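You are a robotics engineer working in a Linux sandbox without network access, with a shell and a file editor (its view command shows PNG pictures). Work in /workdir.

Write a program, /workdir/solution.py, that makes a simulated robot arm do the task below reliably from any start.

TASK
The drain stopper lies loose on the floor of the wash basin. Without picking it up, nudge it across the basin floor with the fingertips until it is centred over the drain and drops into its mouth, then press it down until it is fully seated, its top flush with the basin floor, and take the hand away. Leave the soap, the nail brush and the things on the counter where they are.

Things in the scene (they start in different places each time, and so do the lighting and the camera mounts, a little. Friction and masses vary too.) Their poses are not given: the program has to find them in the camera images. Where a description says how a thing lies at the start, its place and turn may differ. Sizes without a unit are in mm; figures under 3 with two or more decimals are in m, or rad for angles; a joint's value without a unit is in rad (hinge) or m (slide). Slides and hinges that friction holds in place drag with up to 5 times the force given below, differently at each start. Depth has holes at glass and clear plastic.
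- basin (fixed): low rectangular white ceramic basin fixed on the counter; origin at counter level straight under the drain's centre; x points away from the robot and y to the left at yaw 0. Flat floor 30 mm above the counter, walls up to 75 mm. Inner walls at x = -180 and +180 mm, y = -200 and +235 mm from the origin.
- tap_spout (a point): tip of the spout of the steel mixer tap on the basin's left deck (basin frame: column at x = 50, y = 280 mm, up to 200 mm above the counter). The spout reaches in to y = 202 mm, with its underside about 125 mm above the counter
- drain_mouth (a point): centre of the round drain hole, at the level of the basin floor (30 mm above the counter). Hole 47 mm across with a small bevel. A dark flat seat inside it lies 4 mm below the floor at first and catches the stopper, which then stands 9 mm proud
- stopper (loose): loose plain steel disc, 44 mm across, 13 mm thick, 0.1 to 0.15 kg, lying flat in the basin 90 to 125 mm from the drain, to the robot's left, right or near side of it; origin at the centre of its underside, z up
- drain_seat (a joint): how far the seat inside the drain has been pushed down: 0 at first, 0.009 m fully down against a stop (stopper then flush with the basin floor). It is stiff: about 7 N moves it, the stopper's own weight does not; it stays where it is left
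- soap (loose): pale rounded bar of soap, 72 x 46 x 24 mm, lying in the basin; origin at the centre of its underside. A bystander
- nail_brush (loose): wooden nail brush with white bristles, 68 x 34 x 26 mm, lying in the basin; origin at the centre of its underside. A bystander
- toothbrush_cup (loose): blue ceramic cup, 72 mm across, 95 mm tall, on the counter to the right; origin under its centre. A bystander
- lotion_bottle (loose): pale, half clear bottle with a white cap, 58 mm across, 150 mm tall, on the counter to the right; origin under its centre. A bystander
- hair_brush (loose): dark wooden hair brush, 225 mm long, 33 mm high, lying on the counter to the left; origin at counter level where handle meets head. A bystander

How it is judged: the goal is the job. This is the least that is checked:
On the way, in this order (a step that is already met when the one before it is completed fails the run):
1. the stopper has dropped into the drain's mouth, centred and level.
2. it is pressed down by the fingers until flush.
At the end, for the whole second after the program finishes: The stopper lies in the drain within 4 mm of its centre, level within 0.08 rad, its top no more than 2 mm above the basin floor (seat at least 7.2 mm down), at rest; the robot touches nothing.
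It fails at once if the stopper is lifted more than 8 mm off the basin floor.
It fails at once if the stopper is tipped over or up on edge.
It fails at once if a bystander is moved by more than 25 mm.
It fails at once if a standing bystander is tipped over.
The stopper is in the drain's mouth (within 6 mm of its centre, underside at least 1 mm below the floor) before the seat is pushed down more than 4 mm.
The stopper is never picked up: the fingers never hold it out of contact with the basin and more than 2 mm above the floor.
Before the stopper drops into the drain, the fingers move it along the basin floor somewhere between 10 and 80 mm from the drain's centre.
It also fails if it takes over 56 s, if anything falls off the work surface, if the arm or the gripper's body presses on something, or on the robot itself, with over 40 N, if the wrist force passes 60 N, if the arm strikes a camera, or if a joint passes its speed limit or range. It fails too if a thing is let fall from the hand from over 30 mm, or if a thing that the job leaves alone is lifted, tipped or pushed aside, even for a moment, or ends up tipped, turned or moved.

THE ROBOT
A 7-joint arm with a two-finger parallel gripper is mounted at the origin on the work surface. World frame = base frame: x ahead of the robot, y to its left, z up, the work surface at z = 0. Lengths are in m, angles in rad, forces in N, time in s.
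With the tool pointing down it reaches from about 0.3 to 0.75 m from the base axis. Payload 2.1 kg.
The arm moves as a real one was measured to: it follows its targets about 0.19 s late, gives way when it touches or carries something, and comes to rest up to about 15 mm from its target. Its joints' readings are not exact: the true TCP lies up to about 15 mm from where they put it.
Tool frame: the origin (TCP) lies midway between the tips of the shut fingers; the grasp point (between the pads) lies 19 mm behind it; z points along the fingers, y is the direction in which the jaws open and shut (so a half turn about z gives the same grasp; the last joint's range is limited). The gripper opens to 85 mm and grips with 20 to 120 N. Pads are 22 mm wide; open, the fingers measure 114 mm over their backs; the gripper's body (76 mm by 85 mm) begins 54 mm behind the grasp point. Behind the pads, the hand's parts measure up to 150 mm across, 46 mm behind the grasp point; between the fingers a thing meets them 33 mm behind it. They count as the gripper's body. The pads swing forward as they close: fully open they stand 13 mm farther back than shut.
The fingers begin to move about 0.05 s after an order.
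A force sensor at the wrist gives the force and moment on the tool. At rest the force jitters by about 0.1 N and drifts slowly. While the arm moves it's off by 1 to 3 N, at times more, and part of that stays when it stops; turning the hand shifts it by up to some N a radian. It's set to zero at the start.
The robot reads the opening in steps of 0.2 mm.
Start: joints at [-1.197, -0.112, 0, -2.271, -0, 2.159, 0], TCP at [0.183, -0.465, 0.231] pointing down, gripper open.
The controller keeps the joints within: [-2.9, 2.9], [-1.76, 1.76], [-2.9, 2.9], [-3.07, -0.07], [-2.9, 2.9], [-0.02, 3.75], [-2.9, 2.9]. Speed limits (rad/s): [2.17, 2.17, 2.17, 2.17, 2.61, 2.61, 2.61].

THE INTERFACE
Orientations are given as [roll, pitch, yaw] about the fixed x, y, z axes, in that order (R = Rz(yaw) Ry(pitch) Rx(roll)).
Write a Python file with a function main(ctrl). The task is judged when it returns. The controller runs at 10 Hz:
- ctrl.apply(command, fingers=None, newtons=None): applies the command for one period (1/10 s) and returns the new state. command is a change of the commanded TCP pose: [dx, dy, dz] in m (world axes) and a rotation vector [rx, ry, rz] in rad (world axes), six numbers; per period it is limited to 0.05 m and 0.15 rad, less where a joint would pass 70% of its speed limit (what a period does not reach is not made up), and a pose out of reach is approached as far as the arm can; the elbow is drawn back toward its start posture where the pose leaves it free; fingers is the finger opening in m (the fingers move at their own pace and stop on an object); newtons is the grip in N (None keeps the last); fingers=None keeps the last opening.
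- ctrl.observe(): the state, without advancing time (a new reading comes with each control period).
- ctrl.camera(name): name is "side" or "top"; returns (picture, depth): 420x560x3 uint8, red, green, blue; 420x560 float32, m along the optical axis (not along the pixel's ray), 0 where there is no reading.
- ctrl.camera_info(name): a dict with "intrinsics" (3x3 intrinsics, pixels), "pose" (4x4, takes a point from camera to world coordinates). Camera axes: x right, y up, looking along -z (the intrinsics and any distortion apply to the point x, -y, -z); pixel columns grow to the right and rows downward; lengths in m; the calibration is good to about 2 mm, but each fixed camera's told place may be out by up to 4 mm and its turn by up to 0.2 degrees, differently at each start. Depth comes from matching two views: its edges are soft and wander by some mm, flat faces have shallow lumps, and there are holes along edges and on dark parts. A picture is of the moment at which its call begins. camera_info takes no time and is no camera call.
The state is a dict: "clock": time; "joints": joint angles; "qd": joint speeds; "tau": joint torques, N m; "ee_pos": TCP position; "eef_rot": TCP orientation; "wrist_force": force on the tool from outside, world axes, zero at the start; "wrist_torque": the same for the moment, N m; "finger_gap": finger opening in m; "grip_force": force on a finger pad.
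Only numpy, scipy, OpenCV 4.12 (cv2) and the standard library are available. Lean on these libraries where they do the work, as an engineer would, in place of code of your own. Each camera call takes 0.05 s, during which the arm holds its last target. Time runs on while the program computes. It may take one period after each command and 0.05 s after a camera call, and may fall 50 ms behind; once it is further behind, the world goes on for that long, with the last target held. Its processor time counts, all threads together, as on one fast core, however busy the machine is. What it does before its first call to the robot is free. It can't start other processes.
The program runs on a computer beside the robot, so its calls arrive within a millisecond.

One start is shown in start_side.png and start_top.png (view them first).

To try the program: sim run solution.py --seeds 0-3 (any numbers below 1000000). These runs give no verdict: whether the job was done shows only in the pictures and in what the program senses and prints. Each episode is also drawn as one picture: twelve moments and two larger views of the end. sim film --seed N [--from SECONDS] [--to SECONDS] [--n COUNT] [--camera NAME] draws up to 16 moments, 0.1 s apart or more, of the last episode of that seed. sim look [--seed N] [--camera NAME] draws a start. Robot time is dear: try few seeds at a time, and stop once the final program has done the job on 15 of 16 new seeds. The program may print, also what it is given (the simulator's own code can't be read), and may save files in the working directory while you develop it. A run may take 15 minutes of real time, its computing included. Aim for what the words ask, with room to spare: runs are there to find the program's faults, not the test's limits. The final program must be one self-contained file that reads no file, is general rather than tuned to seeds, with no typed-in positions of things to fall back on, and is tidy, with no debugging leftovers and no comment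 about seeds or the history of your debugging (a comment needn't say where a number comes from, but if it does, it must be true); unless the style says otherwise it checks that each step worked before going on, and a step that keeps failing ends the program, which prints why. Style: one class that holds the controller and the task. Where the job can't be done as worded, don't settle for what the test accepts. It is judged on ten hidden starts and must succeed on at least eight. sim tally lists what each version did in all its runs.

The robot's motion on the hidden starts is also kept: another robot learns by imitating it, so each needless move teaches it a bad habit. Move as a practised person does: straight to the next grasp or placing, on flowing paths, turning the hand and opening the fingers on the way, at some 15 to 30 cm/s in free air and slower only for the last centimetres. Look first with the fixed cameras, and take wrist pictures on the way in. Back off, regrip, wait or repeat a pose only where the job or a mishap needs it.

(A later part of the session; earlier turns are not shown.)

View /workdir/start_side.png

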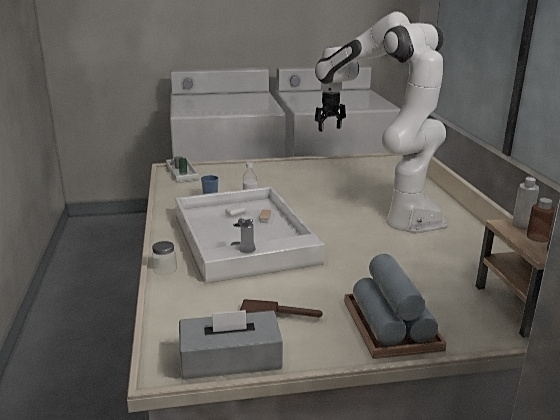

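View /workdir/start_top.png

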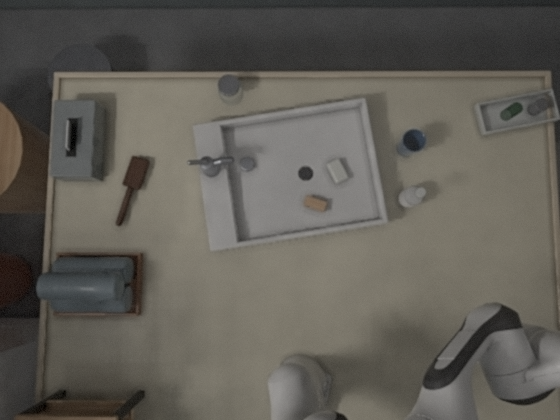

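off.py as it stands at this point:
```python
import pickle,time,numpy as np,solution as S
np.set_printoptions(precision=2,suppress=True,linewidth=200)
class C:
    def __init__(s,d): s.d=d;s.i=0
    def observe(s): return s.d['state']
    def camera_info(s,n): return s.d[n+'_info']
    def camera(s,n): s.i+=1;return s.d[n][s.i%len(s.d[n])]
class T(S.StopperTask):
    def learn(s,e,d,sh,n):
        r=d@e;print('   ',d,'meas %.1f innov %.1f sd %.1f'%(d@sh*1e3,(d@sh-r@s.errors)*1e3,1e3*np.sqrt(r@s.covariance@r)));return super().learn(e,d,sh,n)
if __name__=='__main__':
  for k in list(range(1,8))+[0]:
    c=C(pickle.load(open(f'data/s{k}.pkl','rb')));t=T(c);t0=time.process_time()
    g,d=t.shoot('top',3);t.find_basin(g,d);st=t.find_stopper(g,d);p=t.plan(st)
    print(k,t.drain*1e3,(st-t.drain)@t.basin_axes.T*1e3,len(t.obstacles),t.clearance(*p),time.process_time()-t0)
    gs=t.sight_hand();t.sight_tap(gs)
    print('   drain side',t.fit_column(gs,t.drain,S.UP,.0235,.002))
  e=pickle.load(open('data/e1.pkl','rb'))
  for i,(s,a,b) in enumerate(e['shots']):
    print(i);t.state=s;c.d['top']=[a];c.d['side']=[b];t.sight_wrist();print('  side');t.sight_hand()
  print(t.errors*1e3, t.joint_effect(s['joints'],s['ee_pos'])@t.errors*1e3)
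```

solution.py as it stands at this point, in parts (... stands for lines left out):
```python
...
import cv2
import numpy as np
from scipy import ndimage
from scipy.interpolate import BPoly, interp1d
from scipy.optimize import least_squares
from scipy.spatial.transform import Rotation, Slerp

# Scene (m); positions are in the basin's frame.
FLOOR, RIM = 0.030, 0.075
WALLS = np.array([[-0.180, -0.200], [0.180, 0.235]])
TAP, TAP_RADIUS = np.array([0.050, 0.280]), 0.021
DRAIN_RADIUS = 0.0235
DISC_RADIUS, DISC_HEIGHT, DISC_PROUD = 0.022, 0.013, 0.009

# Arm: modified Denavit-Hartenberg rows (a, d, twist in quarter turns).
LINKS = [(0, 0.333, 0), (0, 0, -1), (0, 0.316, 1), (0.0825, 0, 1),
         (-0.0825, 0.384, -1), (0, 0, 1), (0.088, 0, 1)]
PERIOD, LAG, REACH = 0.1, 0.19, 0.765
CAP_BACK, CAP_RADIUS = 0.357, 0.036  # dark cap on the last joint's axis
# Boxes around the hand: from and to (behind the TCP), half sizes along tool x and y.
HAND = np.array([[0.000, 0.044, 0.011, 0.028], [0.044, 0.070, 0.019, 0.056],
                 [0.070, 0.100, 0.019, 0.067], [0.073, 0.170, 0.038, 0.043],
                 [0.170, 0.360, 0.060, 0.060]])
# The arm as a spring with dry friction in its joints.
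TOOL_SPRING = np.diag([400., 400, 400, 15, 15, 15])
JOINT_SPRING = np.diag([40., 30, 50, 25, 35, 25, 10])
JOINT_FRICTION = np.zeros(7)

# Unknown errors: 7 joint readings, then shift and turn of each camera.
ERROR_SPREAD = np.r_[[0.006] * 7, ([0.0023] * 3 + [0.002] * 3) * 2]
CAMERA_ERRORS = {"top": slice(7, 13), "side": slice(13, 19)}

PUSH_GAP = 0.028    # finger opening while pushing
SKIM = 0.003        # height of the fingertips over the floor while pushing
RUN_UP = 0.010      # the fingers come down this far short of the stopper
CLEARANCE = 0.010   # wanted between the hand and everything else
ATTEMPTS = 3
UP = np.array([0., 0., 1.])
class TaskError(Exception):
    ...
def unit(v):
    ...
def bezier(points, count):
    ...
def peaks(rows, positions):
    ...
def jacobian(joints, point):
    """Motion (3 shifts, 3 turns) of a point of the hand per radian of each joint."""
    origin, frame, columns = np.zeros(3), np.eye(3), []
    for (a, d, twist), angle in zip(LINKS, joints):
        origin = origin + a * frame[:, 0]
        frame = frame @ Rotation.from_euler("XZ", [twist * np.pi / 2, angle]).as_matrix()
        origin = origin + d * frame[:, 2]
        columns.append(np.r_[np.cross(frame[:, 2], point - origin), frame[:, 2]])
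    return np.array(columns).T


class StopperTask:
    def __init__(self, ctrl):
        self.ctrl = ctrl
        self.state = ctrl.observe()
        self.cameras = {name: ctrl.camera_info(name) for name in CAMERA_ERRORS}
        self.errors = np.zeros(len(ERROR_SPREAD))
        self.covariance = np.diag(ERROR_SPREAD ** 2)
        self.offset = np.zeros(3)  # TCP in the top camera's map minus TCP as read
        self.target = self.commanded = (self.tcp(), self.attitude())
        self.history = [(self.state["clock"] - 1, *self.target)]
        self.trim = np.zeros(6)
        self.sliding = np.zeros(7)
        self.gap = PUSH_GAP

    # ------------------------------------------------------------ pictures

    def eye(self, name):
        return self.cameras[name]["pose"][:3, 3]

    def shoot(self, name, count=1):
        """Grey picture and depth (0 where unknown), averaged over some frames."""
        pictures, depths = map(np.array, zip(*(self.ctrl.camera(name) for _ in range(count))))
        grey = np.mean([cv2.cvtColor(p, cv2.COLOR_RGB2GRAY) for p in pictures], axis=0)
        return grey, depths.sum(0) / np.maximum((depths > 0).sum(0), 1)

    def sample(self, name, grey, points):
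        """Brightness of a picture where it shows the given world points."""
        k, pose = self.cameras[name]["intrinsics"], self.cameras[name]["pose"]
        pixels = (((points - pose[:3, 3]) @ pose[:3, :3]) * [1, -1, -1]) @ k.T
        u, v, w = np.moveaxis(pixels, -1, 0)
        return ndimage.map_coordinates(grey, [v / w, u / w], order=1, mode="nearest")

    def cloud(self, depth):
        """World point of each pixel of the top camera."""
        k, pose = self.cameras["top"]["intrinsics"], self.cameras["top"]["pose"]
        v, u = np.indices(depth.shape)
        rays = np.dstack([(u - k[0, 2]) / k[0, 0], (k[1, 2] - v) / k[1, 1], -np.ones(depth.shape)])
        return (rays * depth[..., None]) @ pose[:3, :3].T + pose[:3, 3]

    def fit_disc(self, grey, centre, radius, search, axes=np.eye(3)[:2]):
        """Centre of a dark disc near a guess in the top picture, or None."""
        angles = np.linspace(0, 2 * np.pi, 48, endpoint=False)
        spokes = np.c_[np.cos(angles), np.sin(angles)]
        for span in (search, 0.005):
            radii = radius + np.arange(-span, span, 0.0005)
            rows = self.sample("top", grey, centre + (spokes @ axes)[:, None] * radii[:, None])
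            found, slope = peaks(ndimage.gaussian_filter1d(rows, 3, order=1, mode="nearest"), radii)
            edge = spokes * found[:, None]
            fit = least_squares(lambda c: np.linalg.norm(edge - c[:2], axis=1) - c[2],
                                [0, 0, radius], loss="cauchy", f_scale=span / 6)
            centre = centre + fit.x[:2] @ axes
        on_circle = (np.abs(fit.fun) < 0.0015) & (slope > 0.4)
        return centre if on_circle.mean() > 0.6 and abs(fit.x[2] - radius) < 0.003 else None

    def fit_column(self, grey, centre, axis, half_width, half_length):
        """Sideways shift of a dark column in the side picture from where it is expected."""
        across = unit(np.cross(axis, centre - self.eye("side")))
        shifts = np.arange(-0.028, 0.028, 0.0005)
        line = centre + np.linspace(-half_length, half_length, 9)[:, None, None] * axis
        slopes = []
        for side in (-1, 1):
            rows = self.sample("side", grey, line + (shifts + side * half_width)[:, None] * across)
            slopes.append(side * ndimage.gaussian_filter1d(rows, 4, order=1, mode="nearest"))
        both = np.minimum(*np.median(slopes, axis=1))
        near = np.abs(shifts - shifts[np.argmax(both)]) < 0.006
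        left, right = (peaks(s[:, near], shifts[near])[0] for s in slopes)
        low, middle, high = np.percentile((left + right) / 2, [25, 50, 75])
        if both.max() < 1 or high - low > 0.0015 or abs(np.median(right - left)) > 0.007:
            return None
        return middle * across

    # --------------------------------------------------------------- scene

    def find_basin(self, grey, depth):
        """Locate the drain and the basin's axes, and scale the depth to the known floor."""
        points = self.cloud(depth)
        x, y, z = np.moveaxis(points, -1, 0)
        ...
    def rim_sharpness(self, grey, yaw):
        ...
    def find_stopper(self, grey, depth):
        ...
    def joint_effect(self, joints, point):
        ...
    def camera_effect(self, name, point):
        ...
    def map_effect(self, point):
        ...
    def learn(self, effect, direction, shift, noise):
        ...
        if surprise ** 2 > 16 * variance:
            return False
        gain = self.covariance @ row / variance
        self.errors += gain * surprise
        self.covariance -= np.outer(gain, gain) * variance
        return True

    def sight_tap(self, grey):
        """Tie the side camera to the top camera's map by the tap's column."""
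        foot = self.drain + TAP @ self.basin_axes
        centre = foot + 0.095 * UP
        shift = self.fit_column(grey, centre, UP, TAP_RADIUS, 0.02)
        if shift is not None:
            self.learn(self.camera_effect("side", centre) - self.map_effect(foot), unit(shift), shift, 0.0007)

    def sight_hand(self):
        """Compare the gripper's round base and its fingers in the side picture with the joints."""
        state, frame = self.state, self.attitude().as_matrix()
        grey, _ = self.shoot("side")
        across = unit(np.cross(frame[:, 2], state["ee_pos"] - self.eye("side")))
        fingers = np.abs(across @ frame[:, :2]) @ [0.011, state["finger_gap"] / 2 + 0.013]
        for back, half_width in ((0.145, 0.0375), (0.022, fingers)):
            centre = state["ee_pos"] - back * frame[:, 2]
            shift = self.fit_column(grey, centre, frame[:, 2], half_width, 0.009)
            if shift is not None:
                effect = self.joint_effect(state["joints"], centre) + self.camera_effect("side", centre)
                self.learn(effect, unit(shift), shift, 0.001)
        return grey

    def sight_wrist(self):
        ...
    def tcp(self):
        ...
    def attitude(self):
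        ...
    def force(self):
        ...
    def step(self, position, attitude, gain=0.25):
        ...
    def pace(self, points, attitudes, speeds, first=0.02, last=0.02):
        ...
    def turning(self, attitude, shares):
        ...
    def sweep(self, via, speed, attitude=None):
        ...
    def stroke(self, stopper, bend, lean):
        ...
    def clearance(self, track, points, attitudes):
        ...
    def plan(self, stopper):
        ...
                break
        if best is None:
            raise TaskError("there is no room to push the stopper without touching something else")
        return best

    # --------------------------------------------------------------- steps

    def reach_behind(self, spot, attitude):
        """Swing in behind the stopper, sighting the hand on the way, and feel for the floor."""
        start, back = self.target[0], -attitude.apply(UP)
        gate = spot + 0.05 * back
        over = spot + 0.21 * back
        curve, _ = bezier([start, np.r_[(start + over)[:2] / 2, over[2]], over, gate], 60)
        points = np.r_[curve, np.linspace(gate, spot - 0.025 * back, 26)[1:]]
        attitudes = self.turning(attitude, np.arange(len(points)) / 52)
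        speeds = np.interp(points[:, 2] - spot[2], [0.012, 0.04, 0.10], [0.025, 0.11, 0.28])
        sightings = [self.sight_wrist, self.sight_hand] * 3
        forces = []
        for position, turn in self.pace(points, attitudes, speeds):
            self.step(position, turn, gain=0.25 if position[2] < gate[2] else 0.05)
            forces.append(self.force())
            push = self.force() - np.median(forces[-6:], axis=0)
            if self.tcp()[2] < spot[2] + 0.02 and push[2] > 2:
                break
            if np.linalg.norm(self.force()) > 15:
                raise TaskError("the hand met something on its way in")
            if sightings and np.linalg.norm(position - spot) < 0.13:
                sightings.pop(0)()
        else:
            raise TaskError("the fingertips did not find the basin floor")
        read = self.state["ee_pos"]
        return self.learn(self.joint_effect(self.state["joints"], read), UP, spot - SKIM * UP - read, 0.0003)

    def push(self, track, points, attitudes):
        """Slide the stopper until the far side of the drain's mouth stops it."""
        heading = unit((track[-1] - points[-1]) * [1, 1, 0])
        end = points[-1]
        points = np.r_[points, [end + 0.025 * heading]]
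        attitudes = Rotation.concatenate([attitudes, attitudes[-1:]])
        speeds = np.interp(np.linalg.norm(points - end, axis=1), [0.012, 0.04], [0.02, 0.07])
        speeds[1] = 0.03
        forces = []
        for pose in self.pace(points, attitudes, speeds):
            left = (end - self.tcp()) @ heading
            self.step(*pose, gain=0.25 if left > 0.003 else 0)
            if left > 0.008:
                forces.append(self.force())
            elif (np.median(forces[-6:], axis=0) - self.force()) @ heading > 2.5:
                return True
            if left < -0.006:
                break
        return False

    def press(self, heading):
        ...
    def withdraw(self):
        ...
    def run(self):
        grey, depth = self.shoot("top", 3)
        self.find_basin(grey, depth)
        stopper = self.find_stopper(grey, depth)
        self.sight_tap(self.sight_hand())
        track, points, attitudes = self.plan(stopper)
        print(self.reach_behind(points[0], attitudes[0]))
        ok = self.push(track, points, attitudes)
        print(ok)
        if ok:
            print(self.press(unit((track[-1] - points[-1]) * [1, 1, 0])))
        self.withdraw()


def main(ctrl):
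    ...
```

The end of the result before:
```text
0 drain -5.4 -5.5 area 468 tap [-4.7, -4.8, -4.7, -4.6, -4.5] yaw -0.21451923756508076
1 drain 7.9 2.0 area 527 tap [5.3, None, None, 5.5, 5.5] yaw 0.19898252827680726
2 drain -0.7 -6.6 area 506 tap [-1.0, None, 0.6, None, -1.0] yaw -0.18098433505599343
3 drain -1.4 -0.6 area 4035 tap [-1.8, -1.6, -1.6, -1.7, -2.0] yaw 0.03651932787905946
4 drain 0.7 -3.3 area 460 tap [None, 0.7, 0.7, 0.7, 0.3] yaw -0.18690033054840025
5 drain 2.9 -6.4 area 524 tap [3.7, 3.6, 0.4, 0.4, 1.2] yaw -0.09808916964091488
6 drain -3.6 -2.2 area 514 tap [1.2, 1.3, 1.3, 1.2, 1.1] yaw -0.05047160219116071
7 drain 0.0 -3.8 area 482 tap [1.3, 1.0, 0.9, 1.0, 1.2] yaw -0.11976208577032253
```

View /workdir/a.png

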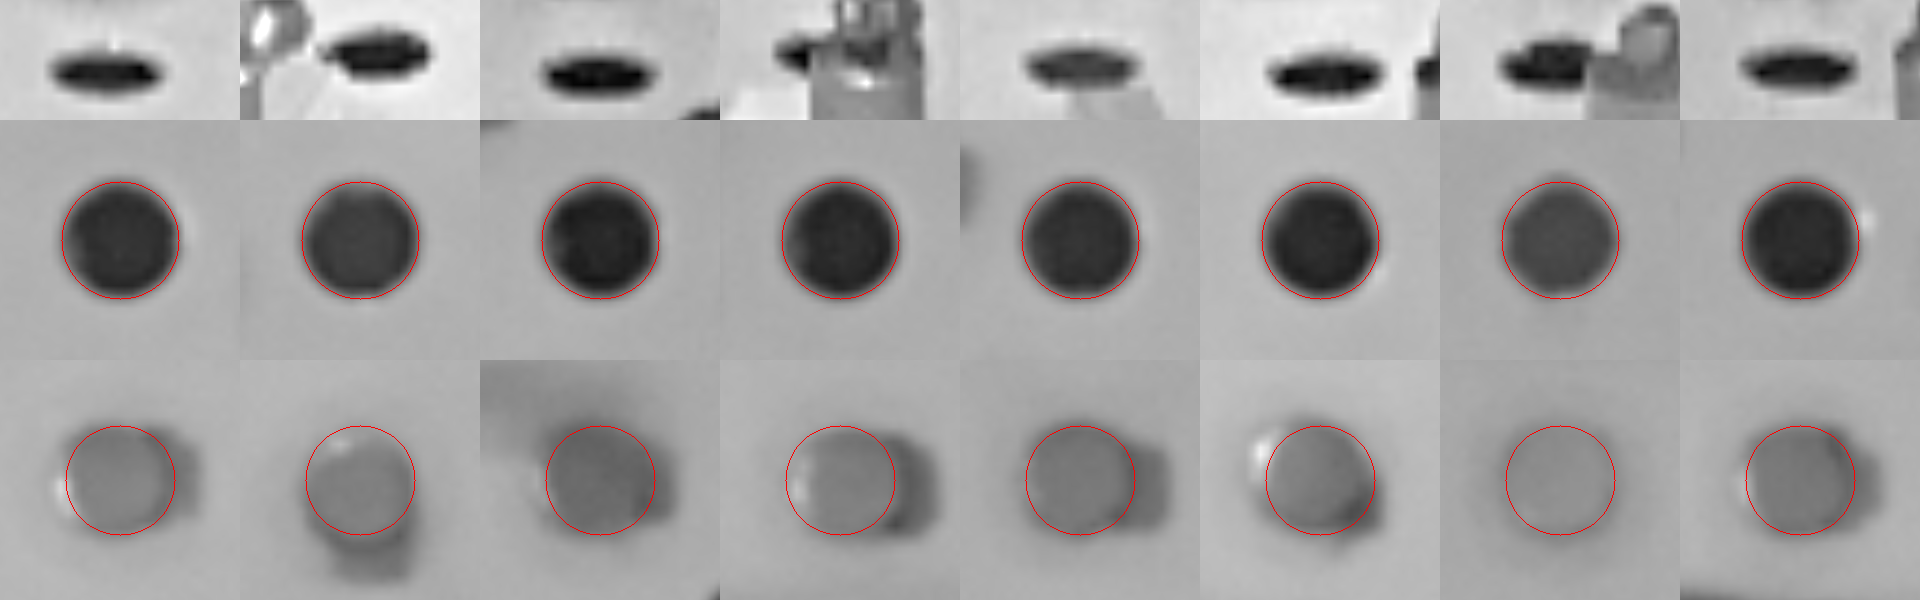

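```bash
cd /workdir; python - <<'E'
s=open('solution.py').read()
a=s.index("        left, right = (peaks(s[:, near]");b=s.index("    # --------------------------------------------------------------- scene")
s=s[:a]+'''        (left, fall), (right, rise) = (peaks(s[:, near], shifts[near]) for s in slopes)
        good = (np.minimum(fall, rise) > max(1, both.max() / 2)) & (np.abs(right - left) < 0.007)
        return np.mean(left[good] + right[good]) / 2 * across if good.mean() > 0.5 else None

'''+s[b:]
a=s.index("    def sight_tap");b=s.index("    def sight_hand")
s=s[:a]+'''    def sight_landmarks(self, grey):
        """Tie the side camera to the top camera's map by the tap and, unless hidden, the drain."""
        foot = self.drain + TAP @ self.basin_axes
        centre = foot + 0.095 * UP
        shift = self.fit_column(grey, centre, UP, TAP_RADIUS, 0.022)
        if shift is not None:
            self.learn(self.camera_effect("side", centre) - self.map_effect(foot), unit(shift), shift, 0.001)

        across = unit(np.cross(UP, self.drain - self.eye("side")))
        v, u = np.mgrid[-0.02:0.02:81j, -0.04:0.04:161j]
        patch = self.sample("side", grey, self.drain + v[..., None] * UP + u[..., None] * across)
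        darkest = np.unravel_index(np.argmin(patch + 255 * (np.hypot(u, v) > 0.012)), patch.shape)
        labels, _ = ndimage.label(patch <= 0.4 * patch[darkest] + 0.6 * np.median(patch))
        hole = labels == labels[darkest]
        if abs(np.ptp(u[hole]) - 0.045) < 0.003 and np.ptp(v[hole]) < 0.022:
            effect = self.camera_effect("side", self.drain) - self.map_effect(self.drain)
            self.learn(effect, across, u[hole].mean() * across, 0.0007)

'''+s[b:]
s=s.replace("sight_tap","sight_landmarks").replace("0.280]), 0.021","0.280]), 0.0195").replace("JOINT_FRICTION = np.zeros(7)","JOINT_FRICTION = np.array([0.6, 0.8, 0.6, 0.8, 0.3, 0.3, 0.2])").replace("[0.006] * 7","[0.007] * 7")
open('solution.py','w').write(s)
E
cat > dbg_tail.py <<'E'

import pickle
class Dbg(StopperTask):
    def __init__(s,c):
        s.L=[];s.shots=[];s.learned=[];s.phase='';s.plans=[];super().__init__(c)
    def step(s,*a,**k):
        c=s.ctrl.observe()['clock'];super().step(*a,**k)
        s.L.append(dict(t0=c,ph=s.phase,st=s.state,tg=s.target[0],tr=s.target[1].as_quat(),cp=s.commanded[0],cr=s.commanded[1].as_quat(),off=s.offset.copy(),trim=s.trim.copy(),sl=s.sliding.copy()))
    def shoot(s,n,count=1):
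        st=s.state;r=super().shoot(n,count);s.shots.append((n,st,r[0].astype('f2'),r[1].astype('f4')));return r
    def learn(s,e,d,sh,n):
        r=d@e;x=((d@sh-r@s.errors)*1e3,1e3*np.sqrt(r@s.covariance@r+n*n));ok=super().learn(e,d,sh,n);s.learned.append('%.1f/%.1f%s'%(*x,'' if ok else '!'));return ok
    def stroke(s,st,b,l):
        r=super().stroke(st,b,l);s.plans.append((r,b,l));return r
    def plan(s,st):
        r=super().plan(st);b,l=[p[1:] for p in s.plans if p[0] is r][0];s.pl=r[:2]
        print('stopper',np.round((st-s.drain)@s.basin_axes.T*1e3),'drain',np.round(s.drain[:2]*1e3),'bend %.2f lean %.2f room %.1f'%(b,l,s.clearance(*r)*1e3));return r
def wrap(n):
    def f(s,*a,**k):
        s.phase=n;r=getattr(StopperTask,n)(s,*a,**k)
        h=unit((s.pl[0][-1]-s.pl[1][-1])*[1,1,0]);M=np.array([h,np.cross(UP,h),UP])
        ref={'reach_behind':s.pl[1][0],'push':s.pl[1][-1]}.get(n,s.drain)
        if n!='withdraw':print(' ',n,r,'t=%.1f'%s.state['clock'],'pos',np.round(M@(s.tcp()-ref)*1e3,1),'F',np.round(M@s.force(),1),'off',np.round(s.offset*1e3,1))
        return r
    setattr(Dbg,n,f)
for n in('reach_behind','push','press','withdraw'):wrap(n)
def main(ctrl):
    t=Dbg(ctrl)
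    try:t.run()
    except TaskError as e:print('STOPPED',e)
    finally:
        k=int(abs(t.eye('top')[0])*1e7)%100000;print('  id',k,' '.join(t.learned))
        pickle.dump(dict(L=t.L,shots=t.shots,pl=getattr(t,'pl',None),cams=t.cameras,drain=t.drain),open(f'data/r{k}.pkl','wb'))
E
cat > go.sh <<'E'
cat solution.py dbg_tail.py $2 > dbg.py; sim run dbg.py --seeds $1 | sed 's/peaks (.*limit)//' | grep -v printed:
E
cat > lg.py <<'E'
import pickle,sys,numpy as np
d=pickle.load(open(f'data/r{sys.argv[1]}.pkl','rb'));tr,p=d['pl'];h=(tr[-1]-p[-1])*[1,1,0];h/=np.linalg.norm(h);M=np.array([h,np.cross([0,0,1],h),[0,0,1]])
o=np.r_[p[-1][:2],.03];f=lambda v:' '.join('%6.1f'%x for x in v)
for l in d['L'][int(sys.argv[2]) if len(sys.argv)>2 else 0:]:
    s=l['st'];print('%5.2f'%s['clock'],l['ph'][:4],'tg',f(M@(l['tg']-o)*1e3),'| is',f(M@(s['ee_pos']+l['off']-o)*1e3),'| F',f(M@s['wrist_force']),'| trim',f(M@l['trim'][:3]*1e3),'%.0f'%(s['finger_gap']*1e3))
E
sh go.sh 0; python lg.py 18365
```

```text
seed 0: ran (13.27 s, 0.07 s of it while the program computed)
  : {'wrist_N': 28.62, 'joint_speed': 0.42}
    stopper [-44. 122.] drain [500.   4.] bend 0.00 lean 0.00 room 24.2
      reach_behind True t=4.9 pos [ 1.   6.2 -5.7] F [ 0.6 -1.   4.5] off [-4.3  1.2 -6.3]
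    True
      push True t=8.6 pos [5.9 0.9 1.6] F [-3.9  0.4  0.2] off [-2.6  3.4 -3.9]
    True
      press True t=10.4 pos [ 2.1 -3.7 -0.4] F [-0.1 -6.8 21.5] off [-2.4  3.6 -3.9]
    True
      id 18365 0.9/6.9 -0.8/1.8 5.0/4.6 -1.0/1.4 1.4/4.1 3.3/1.9 -1.8/1.3 2.4/1.4 -1.4/1.2 0.7/1.3 2.7/2.3
seed 0 drawn, picture: /workdir/pics/film_10_0.png
1 run
 0.38 reac tg  444.3 -373.2  200.0 | is  451.3 -371.2  199.4 | F    0.1   -0.0    0.3 | trim   -0.3   -0.1    0.0 80
 0.47 reac tg  437.8 -369.0  200.3 | is  449.7 -371.6  198.3 | F    0.7    0.1   -0.2 | trim   -0.6   -0.2    0.1 66
 0.57 reac tg  426.2 -361.6  200.8 | is  444.7 -371.4  196.6 | F   -0.0   -1.0   -0.8 | trim   -0.8   -0.1    0.3 52
 0.68 reac tg  410.1 -351.3  201.4 | is  437.1 -368.0  196.0 | F    0.4   -1.6   -0.1 | trim   -1.1    0.0    0.5 36
 0.78 reac tg  389.7 -338.3  202.2 | is  425.9 -360.4  196.4 | F    0.5   -1.6    0.3 | trim   -1.6    0.3    0.7 28
 0.88 reac tg  366.5 -323.4  203.0 | is  410.6 -348.6  197.4 | F    0.9   -0.9   -0.5 | trim   -2.2    0.5    1.0 28
 0.97 reac tg  342.9 -308.4  203.7 | is  390.8 -333.0  198.8 | F    0.9   -1.4   -0.4 | trim   -3.0    0.7    1.2 28
 1.07 reac tg  319.3 -293.3  204.3 | is  367.8 -315.6  200.2 | F   -0.5   -0.1    0.1 | trim   -3.7    0.8    1.3 28
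 1.18 reac tg  295.7 -278.2  204.7 | is  343.4 -298.2  201.6 | F    0.7    0.1    0.1 | trim   -4.5    0.7    1.4 28
 1.27 reac tg  272.1 -263.2  204.9 | is  317.7 -282.3  203.0 | F   -0.0   -0.5   -0.1 | trim   -5.1    0.6    1.5 28
 1.38 reac tg  248.5 -248.1  205.0 | is  292.0 -267.3  204.1 | F   -1.0   -0.1   -0.7 | trim   -5.7    0.5    1.6 28
 1.48 reac tg  224.9 -233.0  204.8 | is  266.7 -252.8  204.9 | F   -0.2   -0.0    0.3 | trim   -6.1    0.4    1.6 28
 1.57 reac tg  201.3 -217.9  204.3 | is  241.7 -238.4  205.1 | F   -0.3   -0.5   -0.1 | trim   -6.5    0.3    1.6 28
 1.68 reac tg  177.7 -202.9  203.6 | is  216.9 -224.0  204.9 | F    0.4   -0.3   -0.0 | trim   -6.8    0.3    1.5 28
 1.77 reac tg  154.1 -187.8  202.5 | is  192.3 -209.7  204.4 | F   -0.8   -0.3   -0.4 | trim   -7.1    0.4    1.5 28
 1.88 reac tg  130.6 -172.8  201.1 | is  167.9 -195.4  203.6 | F    0.2    0.2    0.0 | trim   -7.3    0.4    1.5 28
 1.98 reac tg  107.0 -157.7  199.1 | is  143.7 -181.2  202.5 | F    0.6   -0.1    0.0 | trim   -7.5    0.5    1.4 28
 2.08 reac tg   83.5 -142.7  196.7 | is  119.1 -168.3  200.6 | F    0.0    0.2   -0.1 | trim   -7.6    0.8    1.4 28
 2.17 reac tg   60.1 -127.7  193.7 | is   94.8 -157.4  198.4 | F   -0.3   -1.0   -0.3 | trim   -7.7    1.2    1.3 28
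 2.27 reac tg   36.7 -112.8  189.9 | is   71.7 -145.5  197.2 | F   -0.5    0.2    0.4 | trim   -7.8    1.8    1.2 28
 2.38 reac tg   13.4  -97.9  185.3 | is   49.7 -131.0  195.1 | F    0.2   -0.8    0.2 | trim   -8.0    2.4    1.0 28
 2.48 reac tg   -9.7  -83.2  179.6 | is   27.7 -115.5  191.4 | F   -0.2   -0.5    0.1 | trim   -8.3    2.9    0.8 28
 2.58 reac tg  -32.5  -68.6  172.7 | is    4.5  -99.8  186.3 | F    0.3   -0.5    0.4 | trim   -8.5    3.5    0.6 28
 2.67 reac tg  -55.0  -54.2  163.9 | is  -20.2  -84.4  180.1 | F   -0.2    0.4   -0.3 | trim   -8.7    4.0    0.4 28
 2.77 reac tg  -76.7  -40.4  153.1 | is  -44.1  -69.9  172.9 | F   -0.5    0.8   -0.9 | trim   -8.8    4.4    0.1 28
 2.88 reac tg  -97.2  -27.3  139.3 | is  -65.2  -56.3  164.4 | F    0.3    0.2    0.3 | trim   -9.0    5.0   -0.3 28
 2.98 reac tg -115.5  -15.6  121.7 | is  -84.5  -43.0  153.9 | F   -0.2    0.3    0.5 | trim   -9.2    5.5   -0.7 28
 3.12 reac tg -134.1   -3.7   88.9 | is -109.9  -24.6  133.5 | F   -1.1    0.2   -0.1 | trim   -9.5    6.0   -1.4 28
 3.27 reac tg -139.6   -0.1   60.4 | is -129.2  -13.6  103.4 | F   -0.5    0.7    0.5 | trim   -9.9    6.3   -2.4 28
 3.42 reac tg -139.9   -0.0   40.9 | is -141.5   -5.5   72.0 | F   -0.7   -0.1    0.1 | trim   -9.4    7.5   -5.6 28
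 3.58 reac tg -139.9   -0.0   28.4 | is -144.5   -4.8   42.2 | F    0.1    0.2   -1.0 | trim   -8.1    8.4   -6.5 28
 3.73 reac tg -139.9   -0.0   20.5 | is -145.4   -3.7   23.5 | F   -0.0   -0.4   -0.6 | trim   -6.7    9.3   -5.4 28
 3.88 reac tg -139.9   -0.0   15.5 | is -145.3   -2.1   12.5 | F   -0.2    0.3   -0.3 | trim   -5.3    9.7   -3.5 28
 3.98 reac tg -139.9   -0.0   12.8 | is -145.2   -1.0    8.4 | F   -0.1   -0.1   -0.3 | trim   -3.9    9.9   -1.5 28
 4.08 reac tg -139.9   -0.0   10.3 | is -144.5    0.6    6.2 | F   -0.0    0.1   -0.0 | trim   -2.7    9.7    0.4 28
 4.17 reac tg -139.9   -0.0    7.8 | is -143.4    2.5    5.3 | F    0.0    0.0   -0.1 | trim   -1.8    9.1    1.9 28
 4.28 reac tg -139.9   -0.0    5.3 | is -142.2    4.2    5.0 | F   -0.0    0.3    0.1 | trim   -1.2    8.1    2.9 28
 4.38 reac tg -139.9   -0.0    2.8 | is -141.2    5.5    4.4 | F   -0.3   -0.1    0.1 | trim   -0.9    6.7    3.3 28
 4.47 reac tg -139.9   -0.0    0.3 | is -140.2    6.1    3.3 | F   -0.3    0.2   -0.2 | trim   -0.8    5.1    3.4 28
 4.58 reac tg -139.9   -0.0   -2.2 | is -139.5    6.7    2.2 | F   -0.2    0.1   -0.0 | trim   -0.9    3.4    3.2 28
 4.67 reac tg -139.9   -0.0   -4.7 | is -139.0    7.1    0.6 | F    0.0    0.1    0.0 | trim   -1.1    1.7    2.7 28
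 4.78 reac tg -139.9   -0.0   -7.2 | is -138.9    6.5   -1.8 | F    0.2   -0.0    0.2 | trim   -1.3    0.0    2.2 28
 4.88 reac tg -139.9   -0.0   -9.7 | is -138.9    6.2   -2.7 | F    0.6   -1.0    4.5 | trim   -1.5   -1.5    1.3 28
 4.97 push tg -137.4   -0.0    3.0 | is -139.3    7.2   -0.1 | F    1.5   -1.8    9.0 | trim   -1.8   -3.1   -0.1 28
 5.08 push tg -134.9   -0.0    3.0 | is -139.7    5.1    0.1 | F    0.2    0.9   -0.1 | trim   -1.5   -4.3   -0.4 28
 5.17 push tg -132.4   -0.0    3.0 | is -138.7    0.2    0.3 | F    0.2    0.1    0.2 | trim   -0.8   -4.3    0.2 28
 5.28 push tg -129.9   -0.0    3.0 | is -135.6   -2.8    0.2 | F   -0.6    0.3    0.7 | trim   -0.3   -3.6    0.9 28
 5.38 push tg -124.9   -0.0    3.0 | is -131.7   -4.2    0.2 | F   -1.4    0.3    0.8 | trim   -0.1   -2.6    1.6 28
 5.47 push tg -119.3   -0.0    3.0 | is -127.0   -4.8    0.3 | F   -0.9    0.1    0.2 | trim   -0.0   -1.4    2.3 28
 5.58 push tg -112.3   -0.0    3.0 | is -121.4   -4.7    0.2 | F   -0.7   -0.1    0.1 | trim   -0.1   -0.2    3.0 28
 5.67 push tg -105.3   -0.0    3.0 | is -115.0   -3.8    0.3 | F   -0.5    0.4    0.1 | trim   -0.1    0.7    3.7 28
 5.78 push tg  -98.3   -0.0    3.0 | is -107.9   -2.6    0.5 | F   -0.1    0.0   -0.2 | trim   -0.2    1.4    4.3 28
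 5.88 push tg  -91.3   -0.0    3.0 | is -100.6   -1.3    0.9 | F   -0.0    0.2   -0.0 | trim   -0.3    1.8    4.8 28
 5.97 push tg  -84.3   -0.0    3.0 | is  -93.4   -0.1    1.4 | F   -0.1    0.2    0.1 | trim   -0.5    1.8    5.2 28
 6.08 push tg  -77.3   -0.0    3.0 | is  -86.5    1.0    2.0 | F   -0.8    0.1   -0.1 | trim   -0.7    1.6    5.4 28
 6.17 push tg  -70.3   -0.0    3.0 | is  -79.9    1.9    2.5 | F   -0.3   -0.1    0.3 | trim   -0.8    1.1    5.5 28
 6.28 push tg  -63.3   -0.0    3.0 | is  -73.4    2.4    2.9 | F   -0.5   -0.3   -0.2 | trim   -0.8    0.5    5.5 28
 6.38 push tg  -56.3   -0.0    3.0 | is  -66.9    2.3    3.1 | F   -0.4    0.4   -0.4 | trim   -0.6   -0.0    5.5 28
 6.47 push tg  -49.3   -0.0    3.0 | is  -60.4    2.1    3.1 | F   -0.6   -0.1   -0.2 | trim   -0.3   -0.5    5.5 28
 6.58 push tg  -42.4   -0.0    3.0 | is  -53.7    1.7    3.1 | F   -0.4   -0.2   -0.3 | trim    0.0   -0.9    5.5 28
 6.67 push tg  -35.9   -0.0    3.0 | is  -47.0    1.3    3.1 | F   -0.4    0.2   -0.1 | trim    0.4   -1.2    5.4 28
 6.78 push tg  -30.4   -0.0    3.0 | is  -40.3    0.9    3.1 | F   -0.3   -0.1   -0.3 | trim    0.9   -1.4    5.4 28
 6.88 push tg  -25.4   -0.0    3.0 | is  -34.0    0.6    3.1 | F   -0.3    0.3    0.2 | trim    1.2   -1.6    5.4 28
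 6.97 push tg  -21.6   -0.0    3.0 | is  -28.0    0.5    3.1 | F   -0.4    0.1    0.0 | trim    1.3   -1.7    5.3 28
 7.08 push tg  -17.9   -0.0    3.0 | is  -22.8    0.4    3.1 | F   -0.3    0.1    0.2 | trim    1.2   -1.8    5.3 28
 7.17 push tg  -15.2   -0.0    3.0 | is  -18.5    0.2    3.1 | F   -0.6    0.0    0.3 | trim    1.0   -1.8    5.3 28
 7.28 push tg  -12.8   -0.0    3.0 | is  -15.1    0.1    3.0 | F   -0.3    0.2    0.1 | trim    0.6   -1.8    5.3 28
 7.38 push tg  -10.3   -0.0    3.0 | is  -12.6   -0.1    2.9 | F   -0.5    0.3    0.4 | trim    0.3   -1.8    5.3 28
 7.47 push tg   -8.0   -0.0    3.0 | is  -10.4   -0.5    2.8 | F   -0.7    0.2    0.3 | trim    0.1   -1.6    5.4 28
 7.58 push tg   -6.0   -0.0    3.0 | is   -8.2   -0.7    2.9 | F   -0.7    0.3    0.0 | trim   -0.1   -1.5    5.4 28
 7.67 push tg   -4.0   -0.0    3.0 | is   -5.9   -0.6    3.5 | F   -0.4   -0.1   -0.1 | trim   -0.3   -1.3    5.3 28
 7.78 push tg   -2.0    0.0    3.0 | is   -3.5   -0.3    4.0 | F   -0.4    0.2   -0.1 | trim   -0.6   -1.2    5.0 28
 7.88 push tg    0.0   -0.0    3.0 | is   -1.3    0.0    4.5 | F   -0.4    0.3    0.1 | trim   -1.0   -1.2    4.6 28
 7.97 push tg    2.0   -0.0    3.0 | is    0.6    0.1    4.6 | F   -0.1   -0.1   -0.1 | trim   -1.0   -1.2    4.6 28
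 8.07 push tg    4.0    0.0    3.0 | is    2.4   -0.1    4.5 | F   -0.5    0.2   -0.0 | trim   -1.0   -1.2    4.6 28
 8.18 push tg    6.0    0.0    3.0 | is    4.0   -0.2    4.3 | F   -0.6    0.1    0.2 | trim   -1.0   -1.2    4.6 28
 8.28 push tg    8.0    0.0    3.0 | is    5.2    0.3    4.4 | F   -1.5    0.6    0.3 | trim   -1.0   -1.2    4.6 28
 8.38 push tg   10.0   -0.0    3.0 | is    5.6    0.8    4.5 | F   -2.1    0.5   -0.1 | trim   -1.0   -1.2    4.6 28
 8.47 push tg   12.0   -0.0    3.0 | is    5.7    0.9    4.5 | F   -3.0    0.4    0.5 | trim   -1.0   -1.2    4.6 28
 8.57 push tg   14.0    0.0    3.0 | is    5.9    0.9    4.6 | F   -3.9    0.4    0.2 | trim   -1.0   -1.2    4.6 28
 8.68 pres tg    4.8    0.9    8.9 | is    6.0    0.9    4.6 | F   -4.1    0.3    0.3 | trim    0.8   -1.4    4.2 28
 8.78 pres tg    5.3    0.8   16.7 | is    5.1    1.1    5.0 | F   -0.4    0.6   -0.6 | trim    1.7   -1.6    4.6 28
 8.88 pres tg    9.5    0.6   23.4 | is    5.3    1.6    8.2 | F   -0.6   -0.0   -1.1 | trim    1.6   -1.8    6.0 28
 8.97 pres tg   16.6    0.4   26.8 | is    8.5    2.1   14.6 | F   -0.0    0.1    0.1 | trim    1.4   -2.1    7.5 28
 9.07 pres tg   24.0    0.1   24.8 | is   14.4    2.3   22.1 | F   -0.0   -0.1    0.5 | trim    1.2   -2.6    8.3 22
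 9.18 pres tg   27.6    0.0   18.0 | is   21.7    2.9   26.7 | F    0.1    0.3    1.2 | trim    1.1   -3.2    8.0 7
 9.28 pres tg   28.0    0.0   14.0 | is   27.8    1.9   26.0 | F    0.2   -0.0    0.5 | trim    0.6   -3.6    6.7 0
 9.38 pres tg   28.0    0.0   11.0 | is   31.2    0.0   23.3 | F    0.4    0.3    0.4 | trim    0.6   -3.6    6.7 0
 9.47 pres tg   28.0    0.0    8.0 | is   31.6   -2.2   19.4 | F    0.3    0.2    0.3 | trim    0.6   -3.6    6.7 0
 9.57 pres tg   28.0    0.0    5.0 | is   31.3   -4.1   15.5 | F   -0.2    0.2   -0.0 | trim    0.6   -3.6    6.7 0
 9.68 pres tg   28.0    0.0    2.0 | is   31.1   -4.8   12.0 | F    0.4    0.2    0.4 | trim    0.6   -3.6    6.7 0
 9.78 pres tg   28.0    0.0   -1.0 | is   31.0   -4.9    9.0 | F    0.0   -1.3    8.9 | trim    0.6   -3.6    6.7 -0
 9.88 pres tg   28.0    0.0   -7.0 | is   31.0   -4.6    8.9 | F   -0.8   -1.8    6.1 | trim    0.6   -3.6    6.7 -0
 9.97 pres tg   28.0    0.0  -13.0 | is   30.9   -4.5    8.8 | F   -0.6   -3.3    9.8 | trim    0.6   -3.6    6.7 -0
10.07 pres tg   28.0    0.0  -19.0 | is   30.8   -4.3    8.4 | F   -0.9   -3.8   11.3 | trim    0.6   -3.6    6.7 -0
10.18 pres tg   28.0    0.0  -25.0 | is   30.3   -3.8    6.3 | F   -0.6   -3.8   11.9 | trim    0.6   -3.6    6.7 -0
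10.28 pres tg   28.0    0.0  -31.0 | is   30.1   -3.7    2.2 | F   -0.1   -4.4   12.5 | trim    0.6   -3.6    6.7 -0
10.38 pres tg   28.0    0.0  -37.0 | is   30.1   -3.7   -0.4 | F   -0.1   -6.8   21.5 | trim    0.6   -3.6    6.7 -0
10.47 with tg   30.1   -3.8    5.1 | is   30.1   -3.6   -0.3 | F   -1.0   -7.6   21.6 | trim    0.1   -2.7   -1.9 -0
10.57 with tg   30.4   -4.0   13.7 | is   30.2   -3.7    0.9 | F   -0.0    0.0   -0.3 | trim   -0.1   -2.4   -5.0 -0
10.68 with tg   31.3   -4.9   28.1 | is   30.3   -3.7    4.1 | F    0.1    0.3   -0.0 | trim   -0.1   -2.4   -3.5 0
10.78 with tg   33.7   -7.1   47.3 | is   30.4   -3.6    9.2 | F    0.1   -0.4   -0.7 | trim    0.0   -2.7   -0.2 0
10.88 with tg   38.6  -11.7   70.8 | is   31.6   -4.2   19.4 | F   -0.1   -0.2   -1.7 | trim    0.3   -3.2    4.8 0
10.97 with tg   47.0  -19.6   96.2 | is   35.2   -5.7   37.6 | F   -0.3    0.6   -1.4 | trim    0.6   -4.2   10.8 0
11.07 with tg   58.3  -30.2  119.4 | is   42.5   -9.5   63.9 | F   -0.8    0.8   -2.0 | trim    0.9   -5.9   16.3 0
11.18 with tg   72.2  -43.3  139.8 | is   53.3  -16.2   95.7 | F   -1.3   -0.3   -0.7 | trim    1.0   -8.2   19.9 0
11.28 with tg   88.1  -58.2  157.4 | is   66.9  -26.6  128.3 | F   -0.6    0.4    1.1 | trim    0.9  -11.0   20.7 0
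11.38 with tg  105.4  -74.4  172.0 | is   82.3  -41.5  157.2 | F    0.3    0.7    0.9 | trim    0.7  -13.5   18.9 0
11.47 with tg  121.7  -89.6  182.9 | is   98.3  -59.6  179.8 | F    0.1    0.7   -0.6 | trim    0.8  -15.5   15.5 0
11.57 with tg  135.0 -102.1  190.3 | is  114.4  -79.2  195.3 | F    0.1    0.1    1.2 | trim    0.9  -16.4   11.4 0
11.68 with tg  145.1 -111.6  195.1 | is  129.7  -98.1  203.9 | F    1.1   -0.6    1.5 | trim    0.9  -16.1    7.2 0
11.78 with tg  151.2 -117.3  197.8 | is  142.1 -113.9  207.1 | F    1.1   -0.8    1.0 | trim    0.6  -14.5    3.8 0
11.88 with tg  155.3 -121.2  199.5 | is  150.3 -125.1  206.5 | F    1.0   -1.0    0.2 | trim    0.3  -11.9    1.4 0
11.97 with tg  155.6 -121.4  199.6 | is  154.2 -132.1  204.2 | F    0.7   -0.3   -0.1 | trim    0.1   -8.7    0.0 0
```

View /workdir/pics/film_10_0.png

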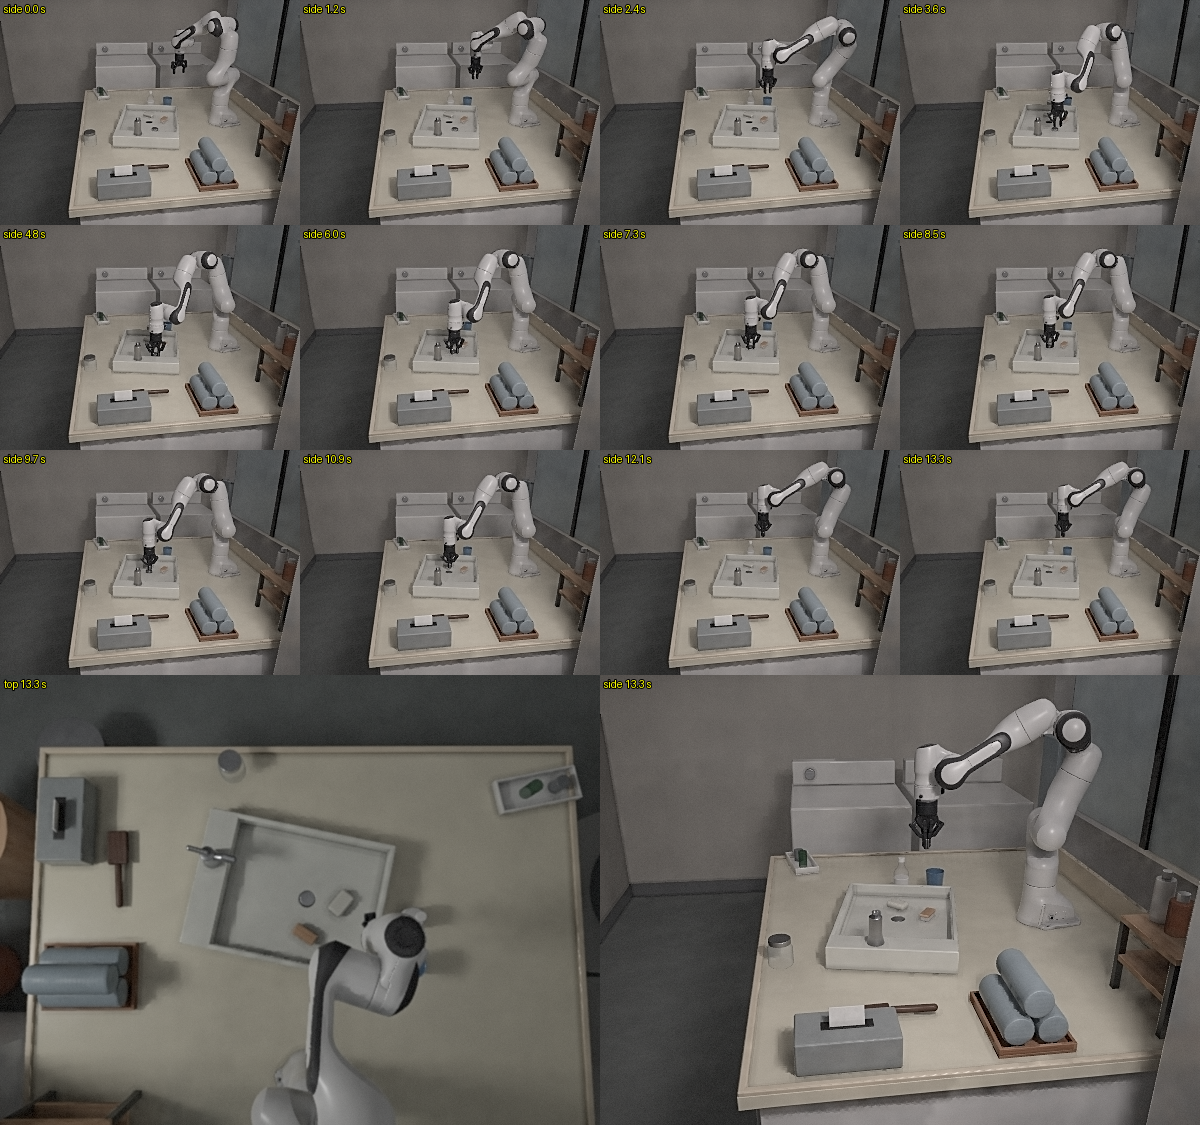

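```bash
cd /workdir; python - <<'E'
s=open('solution.py').read()
s=s.replace('''        speeds[1] = 0.03
''','''        speeds[1] = 0.03
        sightings = [self.sight_hand, self.sight_wrist] * 8
''').replace('''                forces.append(self.force())
            elif''','''                forces.append(self.force())
                if sightings and left < 0.08:
                    sightings.pop(0)()
            elif''')
open('solution.py','w').write(s)
E
sh go.sh 0-3
cat > an.py <<'E'
import pickle,sys,numpy as np,solution as S
from off import C
np.set_printoptions(precision=2,suppress=True,linewidth=200)
class T(S.StopperTask):
    def shoot(s,n,c=1): return s.img,s.dep
    def learn(s,e,d,sh,n):
        g=np.sign(d[np.argmax(abs(d))]);r=d@e;print('  %s %5.1f (%4.1f)'%('xyz'[np.argmax(abs(d))],g*d@sh*1e3,g*(d@sh-r@s.errors)*1e3),end='');return super().learn(e,d,sh,n)
for k in sys.argv[1:]:
    d=pickle.load(open(f'data/r{k}.pkl','rb'));t=T(C({'state':d['shots'][0][1],**{n+'_info':v for n,v in d['cams'].items()}}));print(k)
    for i,(n,st,im,dep) in enumerate(d['shots']):
        t.state=st;t.img=im.astype(float);t.dep=dep
        print('%5.2f %4s'%(st['clock'],n),'v %5.0f %5.0f %5.0f'%tuple(S.jacobian(st['joints'],st['ee_pos'])[:3]@st['qd']*1e3),end='')
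        if i==0:t.find_basin(t.img,dep)
        elif i==1:t.sight_landmarks(t.sight_hand())
        elif n=='top':t.sight_wrist()
        else:t.sight_hand()
        print()
E
python an.py 18365 59152 54287 97426
```

```text
seed 0: ran (13.17 s, 0.07 s of it while the program computed)
  : {'wrist_N': 28.77, 'joint_speed': 0.42}
    stopper [-44. 122.] drain [500.   4.] bend 0.00 lean 0.00 room 24.2
      reach_behind True t=4.9 pos [ 1.   6.2 -5.7] F [ 0.6 -1.   4.5] off [-4.3  1.2 -6.3]
    True
      push True t=8.5 pos [5.4 0.8 1.7] F [-3.8  0.4  0.4] off [-2.9  4.  -3.9]
    True
      press True t=10.3 pos [ 2.  -3.7 -0.4] F [ 0.  -7.2 20.7] off [-2.8  4.3 -3.9]
    True
      id 18365 0.9/6.9 -0.8/1.8 5.0/4.6 -1.0/1.4 1.4/4.1 3.3/1.9 -1.8/1.3 2.4/1.4 -1.4/1.2 0.7/1.3 2.7/2.3 -0.0/1.1 0.7/1.1 -0.4/3.4 -1.1/1.4 0.2/1.1 11.8/1.1! -0.3/1.0 -0.1/0.9 -0.7/1.1 11.0/1.1! -0.3/0.9 0.0/0.8 0.0/1.0 0.8/1.1 -0.1/0.8 -0.0/0.8 0.1/1.0 0.4/1.1 -0.1/0.8 0.1/0.8
seed 1: ran (11.97 s, 0.07 s of it while the program computed)
  : {'wrist_N': 25.98, 'joint_speed': 0.45}
    stopper [   2. -105.] drain [461.  84.] bend 0.00 lean 0.00 room 33.9
      reach_behind True t=4.2 pos [-2.4 -3.6 -5.6] F [ 2.8  7.6 11.4] off [-14.5   8.5  -6.5]
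    True
      push True t=7.3 pos [ 1.1  2.1 -0.3] F [-3.5  1.4  0.5] off [-14.6   5.8  -3.9]
    True
      press True t=9.1 pos [ 2.2  6.2 -0.4] F [ 0.6  9.3 23.3] off [-14.8   5.3  -3.8]
    True
      id 59152 0.5/6.9 5.3/4.6 2.4/1.4 6.8/3.3 3.1/2.0 -4.7/3.8 -1.6/1.8 -0.1/1.2 0.1/1.4 -0.3/1.1 -0.7/1.3 2.6/2.3 -0.2/1.1 0.1/1.1 -0.6/1.1 0.4/1.1 -0.7/1.1 0.4/1.1 -0.1/1.1 -0.7/1.0 0.5/1.1 0.1/1.1 0.0/0.9 -0.5/0.9 0.5/1.1 0.0/1.1
seed 2: ran (12.72 s, 0.07 s of it while the program computed)
  : {'wrist_N': 26.79, 'joint_speed': 0.36}
    stopper [48. 74.] drain [539. -42.] bend 0.00 lean 0.00 room 45.0
      reach_behind True t=4.9 pos [-0.6  3.  -3.8] F [ 3.9 -4.8  6.2] off [-4.6  2.7 -5.4]
    True
      push True t=7.9 pos [4.8 0.9 1.2] F [-3.1  0.   0.1] off [-3.7  2.5 -4.5]
    True
      press True t=9.8 pos [ 7.2 -4.3 -0.5] F [ 6.1 -6.5 22.4] off [-3.7  2.5 -4.3]
    True
      id 54287 1.9/6.9 -0.8/1.8 1.9/4.7 1.7/3.4 2.8/1.9 -0.7/1.3 1.4/1.4 -2.2/1.2 -0.0/1.3 0.8/3.0 -1.7/1.1 8.9/1.1! 0.6/3.8 -1.4/1.6 -0.4/1.1 15.4/1.1! -0.2/1.0 -0.3/0.9 -1.7/1.1 30.3/1.1! -0.1/0.9 -0.1/0.9 3.5/1.1 -0.3/1.1 -0.2/0.8 0.0/0.8 0.3/1.0 0.1/1.1
seed 3: ran (13.63 s, 0.18 s of it while the program computed)
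  : {'wrist_N': 46.83, 'joint_speed': 0.45}
    stopper [-120.   68.] drain [585.  45.] bend -0.60 lean 0.00 room 13.0
      reach_behind True t=4.8 pos [ 5.8  0.5 -4. ] F [-3.2  0.1  7.4] off [-6.6 -0.6 -4.5]
    True
      push True t=8.6 pos [ 3.3 -2.  -0.8] F [-3.7 -0.1  1.5] off [-5.9  0.9 -4. ]
    True
      press True t=10.7 pos [-29.5  -2.5   0.4] F [-26.2  -0.   33.8] off [-6.   0.9 -3.9]
    True
      id 97426 1.0/6.9 1.4/4.6 0.5/4.4 -0.3/2.5 4.8/3.1 1.6/1.8 -1.0/1.3 0.4/1.4 1.1/1.1 -0.8/1.1 -0.4/1.2 0.3/1.2 1.0/1.7 -0.6/1.1 0.1/0.9 -0.2/0.9 0.7/1.1 0.7/1.1 -0.0/0.9 -0.0/0.8 -0.1/1.1 -0.2/1.1 0.0/0.8 -0.1/0.8 3.1/1.1 -0.5/1.1 -1.5/1.0 0.3/1.1 0.2/0.8 -0.1/0.8 -1.6/1.0 0.4/1.1
seed 0 drawn, picture: /workdir/pics/film_14_0.png
seed 1 drawn, picture: /workdir/pics/film_14_1.png
seed 2 drawn, picture: /workdir/pics/film_14_2.png
seed 3 drawn, picture: /workdir/pics/film_14_3.png
4 run
18365
 0.00  top v    -1    -2     1
 0.00 side v    -1    -2     1  x   0.9 ( 0.9)  x   0.1 (-0.8)  x  -4.7 (-5.0)  x  -5.5 (-1.0)
 2.98  top v   110   197  -116
 3.12 side v    78   154  -146  x  -4.6 (-1.4)  x  -8.1 (-3.3)
 3.27  top v    54   131  -201
 3.42 side v    15    56  -208  x  -4.5 ( 1.8)  x  -9.6 (-2.4)
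 3.58  top v    -2    11  -157
 3.73 side v    10     9   -93  x  -4.9 ( 1.4)  x  -9.2 (-0.7)
 6.28 side v    11   -63     4  x  -5.9 ( 0.2)  x  -9.0 (-0.0)
 6.42  top v     7   -54     2  y   2.2 ( 1.1)  x   3.3 ( 0.6)
 6.58 side v     6   -56    -0  x  -5.9 ( 0.0)  x   3.4 (12.3)
 6.72  top v     5   -66     0  y   2.5 ( 0.3)  x   3.1 (-0.0)
 6.88 side v     7   -68     0  x  -5.0 ( 0.9)  x   2.8 (11.5)
 7.03  top v     6   -59    -0  y   2.7 ( 0.3)  x   3.2 (-0.1)
 7.17 side v     4   -42     0  x  -5.6 ( 0.1)  x  -9.0 (-0.4)
 7.33  top v     2   -28    -0  y   2.6 (-0.0)  x   3.4 ( 0.0)
 7.47 side v     2   -19    -1  x  -5.6 ( 0.1)  x  -8.7 (-0.0)
 7.62  top v    -1   -22    -0  y   2.7 ( 0.0)  x   3.3 (-0.1)
59152
 0.00  top v     1    -1     1
 0.00 side v     1    -1     1  x   0.5 ( 0.5)  x   5.5 ( 5.3)  x   7.7 ( 2.4)
 2.38  top v   137   178  -154
 2.52 side v    60   125  -199  x  -3.8 (-6.8)  x  -8.0 (-3.1)
 2.67  top v    36    75  -212  y   6.9 ( 4.7)  x  -4.4 ( 1.6)
 2.83 side v    53   -11  -143  x  -4.8 ( 0.1)  x  -8.0 (-0.1)
 2.98  top v    14   -53  -122
 3.12 side v    11   -27   -88  x  -4.9 ( 0.3)  x  -7.4 ( 0.7)
 5.28 side v   -15    73     5  x  -5.1 ( 0.5)  x  -8.0 ( 0.4)
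 5.42  top v   -14    60     3
 5.58 side v   -13    60     0  x  -4.8 ( 0.7)  x  -8.4 (-0.1)
 5.72  top v   -13    64     0  y   6.6 ( 0.0)  x  -5.0 ( 0.8)
 5.88 side v   -12    61     0  x  -4.7 ( 0.7)  x  -8.4 (-0.2)
 6.03  top v   -10    46     0  y   6.4 ( 0.0)  x  -5.1 ( 0.4)
 6.17 side v    -6    32     1  x  -5.7 (-0.5)  x  -8.2 ( 0.1)
 6.33  top v    -6    23    -1  y   6.3 (-0.0)  x  -5.0 ( 0.4)
 6.47 side v    -5    20    -4  x  -5.8 (-0.5)  x  -8.2 ( 0.1)
 6.62  top v    -4    17    -2  y   6.2 (-0.0)  x  -5.1 ( 0.2)
54287
 0.00  top v     1     1    -1
 0.00 side v     1     1    -1  x   1.9 ( 1.9)  x   1.2 (-0.8)  x  -1.1 (-1.9)
 3.08  top v   155   172  -108
 3.23 side v   120   150  -147  x  -1.8 (-1.7)  x  -4.9 (-2.8)
 3.38  top v    94   124  -201
 3.52 side v    39    27  -214  x  -2.4 ( 0.7)  x  -5.9 (-1.4)
 3.67  top v    10   -11  -158
 3.83 side v    12   -13   -88  x  -1.2 ( 2.2)  x  -5.1 ( 0.0)
 5.78 side v   -63   -69     2  x  -1.3 ( 1.7)  x   3.9 ( 8.9)
 5.92  top v   -51   -47     7  y   1.2 (-0.6)  x   2.3 ( 1.4)
 6.08 side v   -49   -40     5  x  -2.0 ( 0.3)  x -20.3 (-15.4)
 6.22  top v   -50   -43     3  y   1.4 ( 0.2)  x   2.5 ( 0.3)
 6.38 side v   -40   -38     4  x  -0.6 ( 1.6)  x  25.6 (30.2)
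 6.53  top v   -31   -27     2  y   1.3 ( 0.1)  x   2.5 ( 0.1)
 6.67 side v   -20   -19     2  x  -5.6 (-3.5)  x  -4.8 ( 0.3)
 6.83  top v   -12   -15     3  y   1.5 ( 0.2)  x   2.4 (-0.0)
 6.97 side v   -12   -13    -2  x  -2.7 (-0.3)  x  -5.1 (-0.1)
97426
 0.00  top v    -0     1    -1
 0.00 side v    -0     1    -1  x  -1.0 (-1.0)  x  -1.8 (-1.4)
 2.98  top v    94   203  -134  y  -0.4 (-0.5)  x   1.0 ( 0.3)
 3.13 side v    65   136  -161  x  -5.3 (-4.8)  x  -8.0 (-1.6)
 3.28  top v    22    81  -221
 3.43 side v    26    54  -168  x  -5.2 ( 1.0)  x  -8.3 (-0.4)
 3.58  top v    13    11  -127  y  -0.8 (-1.1)  x   0.1 ( 0.8)
 3.73 side v    12    -3   -90  x  -5.6 ( 0.4)  x  -8.4 (-0.3)
 6.38 side v    51   -34     7  x  -5.4 ( 0.7)
 6.53  top v    45   -26    -5  y   0.0 (-0.2)  x   0.2 ( 0.3)
 6.68 side v    53   -30    -5  x  -6.4 (-0.6)  x  -8.7 (-0.5)
 6.83  top v    58   -34    -7  y   0.2 (-0.1)  x  -0.0 ( 0.1)
 6.98 side v    63   -31    -6  x  -5.8 ( 0.1)  x  -8.0 ( 0.3)
 7.13  top v    61   -19    -5  y   0.3 (-0.1)  x   0.1 ( 0.2)
 7.28 side v    48   -10    -7  x  -8.8 (-3.1)  x  -7.8 ( 0.6)
 7.43  top v    38    -8    -4  y   0.5 (-0.0)  x  -0.2 ( 0.0)
 7.58 side v    27    -8    -2  x  -4.5 ( 1.5)  x  -8.4 (-0.2)
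 7.73  top v    24   -12    -1  y   0.2 (-0.3)  x  -0.1 ( 0.1)
 7.88 side v    18    -5     0  x  -4.3 ( 1.6)  x  -8.4 (-0.3)
```

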